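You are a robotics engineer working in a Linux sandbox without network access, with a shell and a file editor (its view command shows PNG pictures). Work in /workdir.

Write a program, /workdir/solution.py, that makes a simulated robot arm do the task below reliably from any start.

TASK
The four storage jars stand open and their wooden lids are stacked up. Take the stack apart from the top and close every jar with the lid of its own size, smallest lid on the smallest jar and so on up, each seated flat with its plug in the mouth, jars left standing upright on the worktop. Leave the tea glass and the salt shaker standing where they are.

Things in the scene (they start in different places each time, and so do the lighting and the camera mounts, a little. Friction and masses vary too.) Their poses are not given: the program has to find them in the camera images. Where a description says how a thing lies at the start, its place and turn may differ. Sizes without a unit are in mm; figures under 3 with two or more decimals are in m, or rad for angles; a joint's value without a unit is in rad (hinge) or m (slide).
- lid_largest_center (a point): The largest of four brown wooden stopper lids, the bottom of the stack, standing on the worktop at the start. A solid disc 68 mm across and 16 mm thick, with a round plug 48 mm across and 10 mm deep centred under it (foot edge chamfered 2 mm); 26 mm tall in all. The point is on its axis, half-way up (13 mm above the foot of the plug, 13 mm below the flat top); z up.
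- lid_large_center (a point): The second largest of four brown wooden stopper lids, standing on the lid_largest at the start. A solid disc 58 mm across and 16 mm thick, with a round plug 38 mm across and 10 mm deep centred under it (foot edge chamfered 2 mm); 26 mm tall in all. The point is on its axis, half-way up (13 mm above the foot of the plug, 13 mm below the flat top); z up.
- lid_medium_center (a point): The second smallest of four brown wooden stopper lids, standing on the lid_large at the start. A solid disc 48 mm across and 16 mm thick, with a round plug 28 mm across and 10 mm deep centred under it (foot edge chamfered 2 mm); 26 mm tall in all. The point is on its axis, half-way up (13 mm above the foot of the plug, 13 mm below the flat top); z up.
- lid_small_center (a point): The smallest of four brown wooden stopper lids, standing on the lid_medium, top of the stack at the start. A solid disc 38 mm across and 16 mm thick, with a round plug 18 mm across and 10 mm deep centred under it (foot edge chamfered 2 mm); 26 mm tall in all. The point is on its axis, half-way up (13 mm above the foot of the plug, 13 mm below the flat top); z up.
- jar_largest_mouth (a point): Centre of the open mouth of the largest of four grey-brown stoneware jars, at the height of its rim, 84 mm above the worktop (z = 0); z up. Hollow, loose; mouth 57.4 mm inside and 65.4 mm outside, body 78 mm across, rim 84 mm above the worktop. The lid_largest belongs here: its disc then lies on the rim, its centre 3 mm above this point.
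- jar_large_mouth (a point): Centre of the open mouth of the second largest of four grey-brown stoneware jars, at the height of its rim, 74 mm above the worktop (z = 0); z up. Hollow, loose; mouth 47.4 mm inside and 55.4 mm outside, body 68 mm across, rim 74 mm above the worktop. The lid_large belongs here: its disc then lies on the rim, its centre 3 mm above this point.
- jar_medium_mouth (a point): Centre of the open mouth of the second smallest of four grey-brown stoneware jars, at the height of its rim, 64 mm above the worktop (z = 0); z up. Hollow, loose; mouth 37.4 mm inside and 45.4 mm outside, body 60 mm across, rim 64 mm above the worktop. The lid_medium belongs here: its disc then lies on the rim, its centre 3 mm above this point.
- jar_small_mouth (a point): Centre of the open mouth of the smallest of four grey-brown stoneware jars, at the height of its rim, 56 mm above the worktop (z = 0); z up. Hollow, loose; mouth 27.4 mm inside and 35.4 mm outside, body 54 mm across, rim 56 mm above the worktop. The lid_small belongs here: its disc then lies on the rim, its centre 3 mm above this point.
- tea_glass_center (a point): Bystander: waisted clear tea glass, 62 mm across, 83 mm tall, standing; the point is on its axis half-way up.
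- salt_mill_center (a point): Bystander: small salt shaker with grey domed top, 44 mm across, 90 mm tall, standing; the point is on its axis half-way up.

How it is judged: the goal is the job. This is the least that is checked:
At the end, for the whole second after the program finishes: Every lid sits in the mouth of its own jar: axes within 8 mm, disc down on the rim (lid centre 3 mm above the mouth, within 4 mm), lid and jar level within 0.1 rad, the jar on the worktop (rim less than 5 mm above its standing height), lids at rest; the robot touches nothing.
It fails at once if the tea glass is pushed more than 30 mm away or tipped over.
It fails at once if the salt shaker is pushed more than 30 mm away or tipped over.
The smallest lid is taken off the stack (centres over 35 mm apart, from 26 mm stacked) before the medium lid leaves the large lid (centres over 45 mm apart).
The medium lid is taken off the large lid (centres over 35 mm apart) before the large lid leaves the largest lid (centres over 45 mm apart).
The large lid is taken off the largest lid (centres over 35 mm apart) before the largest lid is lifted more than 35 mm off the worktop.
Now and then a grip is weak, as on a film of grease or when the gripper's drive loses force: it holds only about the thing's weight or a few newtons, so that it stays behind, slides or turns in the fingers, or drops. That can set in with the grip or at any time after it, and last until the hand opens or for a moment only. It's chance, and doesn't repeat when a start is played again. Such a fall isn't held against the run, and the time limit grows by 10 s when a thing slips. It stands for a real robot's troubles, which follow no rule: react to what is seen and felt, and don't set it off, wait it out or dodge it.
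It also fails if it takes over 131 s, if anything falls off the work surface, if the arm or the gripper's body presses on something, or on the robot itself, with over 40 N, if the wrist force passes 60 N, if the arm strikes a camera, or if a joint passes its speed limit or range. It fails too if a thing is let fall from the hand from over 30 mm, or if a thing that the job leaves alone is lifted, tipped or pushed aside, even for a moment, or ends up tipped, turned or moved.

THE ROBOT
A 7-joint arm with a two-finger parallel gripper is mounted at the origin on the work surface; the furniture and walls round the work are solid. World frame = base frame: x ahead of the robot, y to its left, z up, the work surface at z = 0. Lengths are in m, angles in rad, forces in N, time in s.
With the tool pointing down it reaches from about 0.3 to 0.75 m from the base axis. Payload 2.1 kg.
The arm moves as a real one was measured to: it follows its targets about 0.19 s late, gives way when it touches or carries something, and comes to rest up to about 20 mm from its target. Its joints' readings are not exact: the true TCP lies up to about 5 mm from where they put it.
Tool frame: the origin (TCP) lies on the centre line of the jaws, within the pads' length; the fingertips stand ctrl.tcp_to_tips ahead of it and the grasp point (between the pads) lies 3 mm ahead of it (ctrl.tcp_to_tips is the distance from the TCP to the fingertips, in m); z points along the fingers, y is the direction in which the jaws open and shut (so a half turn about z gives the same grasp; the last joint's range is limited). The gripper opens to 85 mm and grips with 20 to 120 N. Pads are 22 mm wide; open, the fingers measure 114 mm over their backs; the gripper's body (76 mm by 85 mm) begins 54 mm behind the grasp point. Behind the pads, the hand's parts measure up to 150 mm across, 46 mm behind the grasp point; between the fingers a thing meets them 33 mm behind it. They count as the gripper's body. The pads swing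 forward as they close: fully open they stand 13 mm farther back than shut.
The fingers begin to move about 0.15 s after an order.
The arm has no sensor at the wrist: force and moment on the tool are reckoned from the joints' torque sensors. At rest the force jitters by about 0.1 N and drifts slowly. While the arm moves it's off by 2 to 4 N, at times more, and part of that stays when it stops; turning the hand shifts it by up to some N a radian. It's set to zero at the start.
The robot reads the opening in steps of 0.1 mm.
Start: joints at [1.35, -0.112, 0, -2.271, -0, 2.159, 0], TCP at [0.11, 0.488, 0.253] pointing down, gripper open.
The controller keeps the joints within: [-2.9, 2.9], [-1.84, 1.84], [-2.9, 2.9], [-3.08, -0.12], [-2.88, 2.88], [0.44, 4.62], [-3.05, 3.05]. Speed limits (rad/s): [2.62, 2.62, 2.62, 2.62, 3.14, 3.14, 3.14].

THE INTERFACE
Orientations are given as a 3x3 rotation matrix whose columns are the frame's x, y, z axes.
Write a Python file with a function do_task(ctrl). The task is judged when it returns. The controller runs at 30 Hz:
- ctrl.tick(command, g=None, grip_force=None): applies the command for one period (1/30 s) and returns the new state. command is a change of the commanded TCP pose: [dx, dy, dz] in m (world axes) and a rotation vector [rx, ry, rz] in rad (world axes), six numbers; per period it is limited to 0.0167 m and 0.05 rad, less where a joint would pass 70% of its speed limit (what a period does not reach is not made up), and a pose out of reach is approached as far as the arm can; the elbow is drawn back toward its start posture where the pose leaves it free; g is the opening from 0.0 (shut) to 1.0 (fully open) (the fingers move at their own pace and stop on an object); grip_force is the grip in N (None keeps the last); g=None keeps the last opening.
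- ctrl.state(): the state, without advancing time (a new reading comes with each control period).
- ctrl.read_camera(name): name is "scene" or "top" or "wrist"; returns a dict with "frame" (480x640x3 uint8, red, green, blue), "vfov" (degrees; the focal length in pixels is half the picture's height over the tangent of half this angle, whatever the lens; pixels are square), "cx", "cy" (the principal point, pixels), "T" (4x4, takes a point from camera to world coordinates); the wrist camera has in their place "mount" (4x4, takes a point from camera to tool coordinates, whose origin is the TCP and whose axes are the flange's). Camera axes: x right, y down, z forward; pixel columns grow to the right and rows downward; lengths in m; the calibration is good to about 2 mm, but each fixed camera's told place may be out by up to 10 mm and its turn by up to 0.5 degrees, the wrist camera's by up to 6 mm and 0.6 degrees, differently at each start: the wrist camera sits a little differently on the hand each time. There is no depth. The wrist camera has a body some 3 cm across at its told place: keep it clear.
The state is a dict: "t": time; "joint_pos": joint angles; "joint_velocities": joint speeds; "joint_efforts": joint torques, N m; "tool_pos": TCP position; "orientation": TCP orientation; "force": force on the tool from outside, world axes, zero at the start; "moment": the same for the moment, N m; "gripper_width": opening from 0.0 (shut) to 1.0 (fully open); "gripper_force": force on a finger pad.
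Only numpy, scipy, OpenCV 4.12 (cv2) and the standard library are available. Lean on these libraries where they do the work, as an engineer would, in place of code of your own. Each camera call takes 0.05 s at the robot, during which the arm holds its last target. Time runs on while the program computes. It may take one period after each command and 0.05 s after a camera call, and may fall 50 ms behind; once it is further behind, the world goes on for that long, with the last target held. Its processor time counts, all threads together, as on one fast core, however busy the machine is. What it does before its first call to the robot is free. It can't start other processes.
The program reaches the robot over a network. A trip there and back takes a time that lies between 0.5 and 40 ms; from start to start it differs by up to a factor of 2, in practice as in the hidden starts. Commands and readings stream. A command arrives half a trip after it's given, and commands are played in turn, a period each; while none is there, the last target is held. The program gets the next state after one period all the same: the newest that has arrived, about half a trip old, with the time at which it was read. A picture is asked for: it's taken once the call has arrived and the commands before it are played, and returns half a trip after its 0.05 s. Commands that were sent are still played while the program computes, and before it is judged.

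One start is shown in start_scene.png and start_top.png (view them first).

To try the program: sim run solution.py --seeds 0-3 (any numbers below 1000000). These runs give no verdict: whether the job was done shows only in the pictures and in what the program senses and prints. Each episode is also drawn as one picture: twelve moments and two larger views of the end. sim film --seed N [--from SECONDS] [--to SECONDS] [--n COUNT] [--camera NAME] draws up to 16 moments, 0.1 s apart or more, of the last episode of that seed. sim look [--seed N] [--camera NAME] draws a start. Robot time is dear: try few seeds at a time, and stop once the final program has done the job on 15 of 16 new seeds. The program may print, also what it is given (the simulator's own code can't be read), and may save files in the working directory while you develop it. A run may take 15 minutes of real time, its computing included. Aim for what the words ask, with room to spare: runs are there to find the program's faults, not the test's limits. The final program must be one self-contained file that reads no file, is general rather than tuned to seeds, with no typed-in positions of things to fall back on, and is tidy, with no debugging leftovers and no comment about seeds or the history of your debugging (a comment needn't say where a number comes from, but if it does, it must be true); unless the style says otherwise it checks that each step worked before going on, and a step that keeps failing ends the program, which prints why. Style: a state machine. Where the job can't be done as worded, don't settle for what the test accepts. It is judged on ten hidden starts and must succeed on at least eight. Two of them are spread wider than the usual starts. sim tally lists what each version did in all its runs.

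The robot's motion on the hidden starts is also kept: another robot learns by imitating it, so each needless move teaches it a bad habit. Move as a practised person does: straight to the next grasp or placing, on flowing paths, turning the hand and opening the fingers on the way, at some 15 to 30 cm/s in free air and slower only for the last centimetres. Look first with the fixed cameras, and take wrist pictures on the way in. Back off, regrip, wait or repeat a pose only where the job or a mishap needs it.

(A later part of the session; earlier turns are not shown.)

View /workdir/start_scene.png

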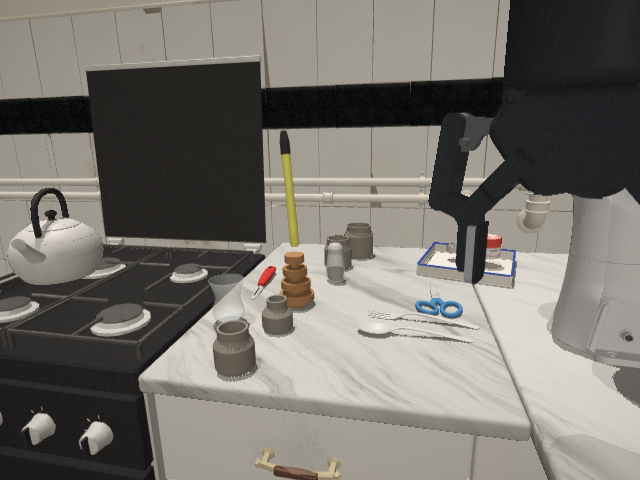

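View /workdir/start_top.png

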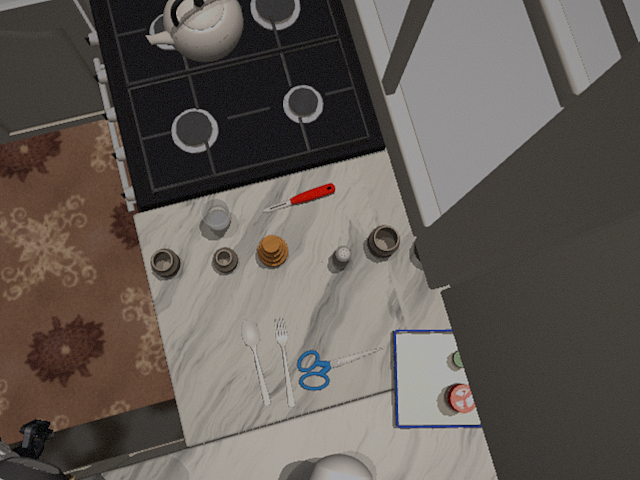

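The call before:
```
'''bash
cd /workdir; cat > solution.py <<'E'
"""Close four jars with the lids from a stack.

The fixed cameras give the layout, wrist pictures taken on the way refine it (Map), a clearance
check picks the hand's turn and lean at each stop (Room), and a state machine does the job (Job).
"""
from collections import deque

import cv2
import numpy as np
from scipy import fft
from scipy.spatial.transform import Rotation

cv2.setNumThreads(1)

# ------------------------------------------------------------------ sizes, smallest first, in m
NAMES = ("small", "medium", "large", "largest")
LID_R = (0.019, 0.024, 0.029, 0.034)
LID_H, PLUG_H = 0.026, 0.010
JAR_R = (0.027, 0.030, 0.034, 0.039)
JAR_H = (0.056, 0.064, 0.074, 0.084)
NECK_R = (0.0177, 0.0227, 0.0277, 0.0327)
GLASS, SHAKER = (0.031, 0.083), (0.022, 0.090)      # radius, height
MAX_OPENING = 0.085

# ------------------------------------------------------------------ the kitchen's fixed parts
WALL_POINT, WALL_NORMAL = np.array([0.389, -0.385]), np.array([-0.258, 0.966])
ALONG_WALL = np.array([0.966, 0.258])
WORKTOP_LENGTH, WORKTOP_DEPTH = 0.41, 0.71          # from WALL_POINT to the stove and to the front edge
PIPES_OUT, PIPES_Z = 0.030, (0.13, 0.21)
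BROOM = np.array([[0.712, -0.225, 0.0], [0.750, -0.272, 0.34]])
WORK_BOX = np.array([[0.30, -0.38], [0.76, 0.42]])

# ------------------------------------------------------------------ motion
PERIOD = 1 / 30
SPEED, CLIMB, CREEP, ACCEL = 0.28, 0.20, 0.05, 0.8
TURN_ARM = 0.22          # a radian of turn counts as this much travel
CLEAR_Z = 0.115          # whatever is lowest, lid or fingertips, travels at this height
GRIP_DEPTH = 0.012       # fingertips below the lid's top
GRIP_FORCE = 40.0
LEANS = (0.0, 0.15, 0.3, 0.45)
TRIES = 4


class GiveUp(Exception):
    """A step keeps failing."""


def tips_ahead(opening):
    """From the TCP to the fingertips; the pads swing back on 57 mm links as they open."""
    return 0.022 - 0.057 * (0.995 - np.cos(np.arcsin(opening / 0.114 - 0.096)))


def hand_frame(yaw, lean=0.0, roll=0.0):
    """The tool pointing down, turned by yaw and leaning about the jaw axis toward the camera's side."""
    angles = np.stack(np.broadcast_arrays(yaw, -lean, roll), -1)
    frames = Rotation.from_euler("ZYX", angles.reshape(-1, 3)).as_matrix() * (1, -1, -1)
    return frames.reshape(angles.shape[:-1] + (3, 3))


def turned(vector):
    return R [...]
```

```text
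data/p1_0_314473.pkl 0.33 s 18
    (([ 686., -103.]), 0) None (([515., 182.]), 0) (([434., 303.]), 0) (([427.,  40.]), 0) (([427.,  40.]), 0) H [(([ 537., -224.]), 1)] G [559.  70.] S [494. -65.]
    (([ 684., -105.]), 2) (([ 534., -227.]), 6) (([512., 180.]), 6) (([431., 301.]), 5) (([425.,  38.]), 0) (([425.,  38.]), 6) H [] G [559.  70.] S [494. -66.]
    cal [-1.5, 2.0, 2.3, 2.5, -0.5, 0.7, 3.3, -0.7, -28.8, -53.1, -0.1] [71. 10. 17.]
data/p1_1_314473.pkl 0.26 s 14
    (([ 500., -129.]), 0) (([546., -46.]), 0) (([452., 304.]), 0) None (([517., 201.]), 0) (([517., 201.]), 0) H [(([ 459., -225.]), 3)] G [505.  58.] S [446. 145.]
    (([ 510., -144.]), 8) (([557., -61.]), 9) (([462., 292.]), 5) (([ 469., -240.]), 6) (([530., 188.]), 2) (([529., 189.]), 6) H [] G [515.  46.] S [458. 133.]
    cal [-0.6, -3.7, 2.0, 4.2, 0.3, -0.5, 3.0, -1.0, -30.1, -52.5, -1.1] [61. 11. 18.]
data/p1_2_314473.pkl 0.20 s 13
    (([497., -13.]), 0) (([560., 322.]), 0) (([539., 206.]), 0) (([ 642., -130.]), 0) (([ 532., -166.]), 0) (([ 532., -166.]), 0) H [] G [473.  70.] S [553. -60.]
    (([492., -17.]), 11) (([555., 318.]), 2) (([533., 202.]), 5) (([ 637., -135.]), 5) (([ 527., -169.]), 6) (([ 527., -171.]), 8) H [] G [483. 115.] S [551. -65.]
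    cal [-1.4, 0.5, 0.3, -1.4, -1.7, -0.1, -1.0, 1.1, -37.9, -57.8, -0.9] [64.  9. 15.]
data/p2_00_11919.pkl 0.26 s 17
    (([464., 107.]), 0) None (([430., 267.]), 0) (([603., 190.]), 0) (([ 571., -177.]), 0) (([ 571., -177.]), 0) H [(([ 396., -264.]), 0)] G [548.  17.] S [ 490. -105.]
    (([467., 101.]), 5) None (([432., 262.]), 3) (([606., 184.]), 4) (([ 576., -187.]), 1) (([ 575., -185.]), 3) H [(([ 396., -264.]), 0)] G [552.  12.] S [ 495. -114.]
    cal [-1.2, -3.7, -1.7, 2.3, -2.1, -0.4, 0.9, 1.9, -29.2, -48.6, -1.3] [55.  8. 17.]
data/p2_01_13731.pkl 0.21 s 16
    (([468., 188.]), 0) (([541., 110.]), 0) (([ 444., -197.]), 0) (([550., 268.]), 0) (([ 627., -248.]), 0) (([ 627., -248.]), 0) H [] G [417.  54.] S [490. -98.]
    (([471., 194.]), 4) (([544., 115.]), 5) (([ 444., -189.]), 3) (([553., 273.]), 3) (([ 622., -251.]), 0) (([ 622., -251.]), 0) H [] G [417.  54.] S [493. -94.]
    cal [1.7, 0.1, 3.4, 1.2, -0.5, 0.3, 1.2, 0.6, -31.1, -53.0, -1.1] [72. 10. 14.]
data/p2_02_14338.pkl 0.28 s 11
    (([410., -78.]), 0) (([582., 244.]), 0) (([480., 304.]), 0) None (([466., 184.]), 0) (([466., 184.]), 0) H [(([ 596., -234.]), 3)] G [526. -68.] S [534. 118.]
    (([420., -84.]), 3) (([592., 244.]), 2) (([488., 304.]), 3) (([ 592., -225.]), 2) (([476., 183.]), 3) (([476., 183.]), 4) H [] G [536. -73.] S [546. 117.]
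    cal [2.1, 0.2, -3.3, 3.3, -1.4, 0.3, 3.4, 2.9, -31.5, -56.0, -1.9] [72.  9. 15.]
data/p2_03_14122.pkl 0.29 s 12
    (([430., 275.]), 0) (([ 474., -123.]), 0) (([ 634., -143.]), 0) (([556., -25.]), 0) (([563., 228.]), 0) (([563., 228.]), 0) H [] G [458. -38.] S [482. 122.]
    (([432., 278.]), 3) (([ 476., -124.]), 3) (([ 638., -145.]), 2) (([559., -25.]), 5) (([564., 228.]), 2) (([567., 230.]), 3) H [] G [463. -38.] S [489. 123.]
    cal [5.1, 1.7, -1.4, 2.9, -0.4, 0.2, 3.5, 2.5, -40.1, -54.3, -0.8] [87. 11. 17.]
data/p2_04_11898.pkl 0.25 s 18
    (([473., 261.]), 0) (([427., 165.]), 0) (([578., 275.]), 0) (([534., -97.]), 0) (([ 497., -292.]), 0) (([ 497., -292.]), 0) H [] G [526. 185.] S [ 454. -138.]
    (([490., 265.]), 3) (([443., 168.]), 4) (([595., 279.]), 2) (([549., -98.]), 4) (([ 502., -297.]), 0) (([ 502., -297.]), 2) H [] G [541. 183.] S [ 465. -141.]
    cal [-2.8, 1.6, -0.9, 0.9, -0.6, 0.0, 1.6, -0.2, -37.8, -61.7, -2.4] [75. 10. 14.]
data/p2_05_13495.pkl 0.22 s 19
    (([498., 311.]), 0) (([368., 304.]), 0) None (([486., -83.]), 0) (([ 470., -255.]), 0) (([ 470., -255.]), 0) H [(([ 585., -219.]), 2)] G [490.  73.] S [497. 201.]
    (([492., 305.]), 3) (([362., 298.]), 2) (([ 585., -201.]), 2) (([479., -88.]), 4) (([ 476., -250.]), 1) (([ 475., -249.]), 2) H [] G [483.  68.] S [493. 198.]
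    cal [1.5, 2.7, 3.7, -0.7, 2.1, 0.6, 0.4, -2.2, -34.5, -52.4, -0.9] [60.  9. 14.]
data/p2_06_13017.pkl 0.43 s 12
    (([546., 341.]), 0) (([439., 255.]), 0) (([523.,   4.]), 0) (([ 402., -240.]), 0) (([ 538., -210.]), 0) (([ 538., -210.]), 0) H [] G [522. -92.] S [482. 170.]
    (([565., 361.]), 1) (([447., 263.]), 3) (([529.,  11.]), 6) (([ 408., -234.]), 2) (([ 544., -203.]), 2) (([ 545., -205.]), 3) H [] G [530. -86.] S [491. 179.]
    cal [-1.6, -1.2, 3.5, -0.4, -3.0, -0.2, -0.8, 1.7, -34.7, -55.1, -1.0] [52.  7. 11.]
data/p2_07_12077.pkl 0.20 s 16
    None (([602., 195.]), 0) (([416., 205.]), 0) None (([520., -86.]), 0) (([520., -86.]), 0) H [(([ 426., -249.]), 1)] G [505.  34.] S [527. 150.]
    (([ 579., -251.]), 2) (([608., 203.]), 3) (([422., 214.]), 3) (([ 438., -237.]), 2) (([524., -78.]), 3) (([524., -77.]), 4) H [] G [510.  44.] S [537. 159.]
    cal [1.2, 0.3, 2.7, 2.3, -1.8, 0.3, 2.5, 1.7, -31.6, -57.6, -0.7] [61.  7. 11.]
data/p2_08_12616.pkl 0.24 s 17
    (([388., 305.]), 0) (([493., -41.]), 0) (([ 574., -103.]), 0) (([498., 304.]), 0) (([ 447., -176.]), 0) (([ 447., -176.]), 0) H [] G [394. -18.] S [514. 167.]
    (([389., 310.]), 2) (([496., -37.]), 6) (([576., -98.]), 4) (([499., 309.]), 3) (([ 449., -173.]), 1) (([ 449., -172.]), 3) H [] G [394. -18.] S [518. 173.]
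    cal [1.0, 0.3, 5.4, -1.4, -2.8, 0.1, -1.2, 2.2, -35.4, -52.2, -0.8] [63.  9. 15.]
data/p2_09_12278.pkl 0.28 s 19
    (([527.,  -0.]), 0) (([483., 155.]), 0) None (([502., 269.]), 0) (([ 481., -206.]), 0) (([ 481., -206.]), 0) H [(([ 397., -283.]), 1)] G [ 551. -110.] S [404. 234.]
    (([537.,  -1.]), 6) (([494., 157.]), 4) None (([514., 271.]), 3) (([ 487., -208.]), 2) (([ 488., -209.]), 3) H [(([ 397., -283.]), 1)] G [ 561. -113.] S [414. 235.]
    cal [-1.1, -3.4, 1.1, 2.9, -2.1, -0.4, 1.7, 1.3, -29.1, -57.4, -0.8] [68.  9. 14.]
data/p2_10_11928.pkl 0.38 s 18
    (([500., 260.]), 0) None (([ 451., -156.]), 0) (([546., -51.]), 0) (([510.,  73.]), 0) (([510.,  73.]), 0) H [(([318., 302.]), 1)] G [494. 164.] S None
    (([518., 260.]), 3) (([334., 302.]), 2) (([ 466., -163.]), 3) (([563., -57.]), 4) (([528.,  70.]), 3) (([528.,  70.]), 5) H [] G [508. 160.] S [ 558. -164.]
    cal [-2.5, -0.7, 2.0, 5.4, 2.3, -0.3, 5.2, -3.7, -36.2, -62.1, -3.1] [84.  9. 15.]
data/p3_00_14122.pkl 0.35 s 12
    (([430., 275.]), 0) (([ 474., -123.]), 0) (([ 634., -143.]), 0) (([556., -25.]), 0) (([563., 228.]), 0) (([563., 228.]), 0) H [] G [458. -38.] S [482. 122.]
    (([430., 275.]), 0) (([ 474., -125.]), 10) (([ 636., -146.]), 8) (([557., -26.]), 11) (([565., 228.]), 0) (([565., 228.]), 4) H [] G [460. -39.] S [488. 120.]
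    cal [4.9, 1.3, -1.5, -1.0, -4.6, 0.3, 2.5, 3.5, -37.7, -53.6, -0.5] [75. 11. 15.]
data/p3_01_12646.pkl 0.25 s 13
    (([497., -13.]), 0) (([560., 322.]), 0) (([539., 206.]), 0) (([ 642., -130.]), 0) (([ 532., -166.]), 0) (([ 532., -166.]), 0) H [] G [473.  70.] S [553. -60.]
    (([488., -16.]), 11) (([552., 317.]), 1) (([530., 201.]), 6) (([ 632., -135.]), 11) (([ 523., -168.]), 7) (([ 523., -170.]), 9) H [] G [478. 114.] S [547. -65.]
    cal [-3.3, 0.2, 0.0, -4.6, -7.0, 0.1, 2.2, 1.7, -36.7, -54.5, -1.1] [61.  7. 15.]
```

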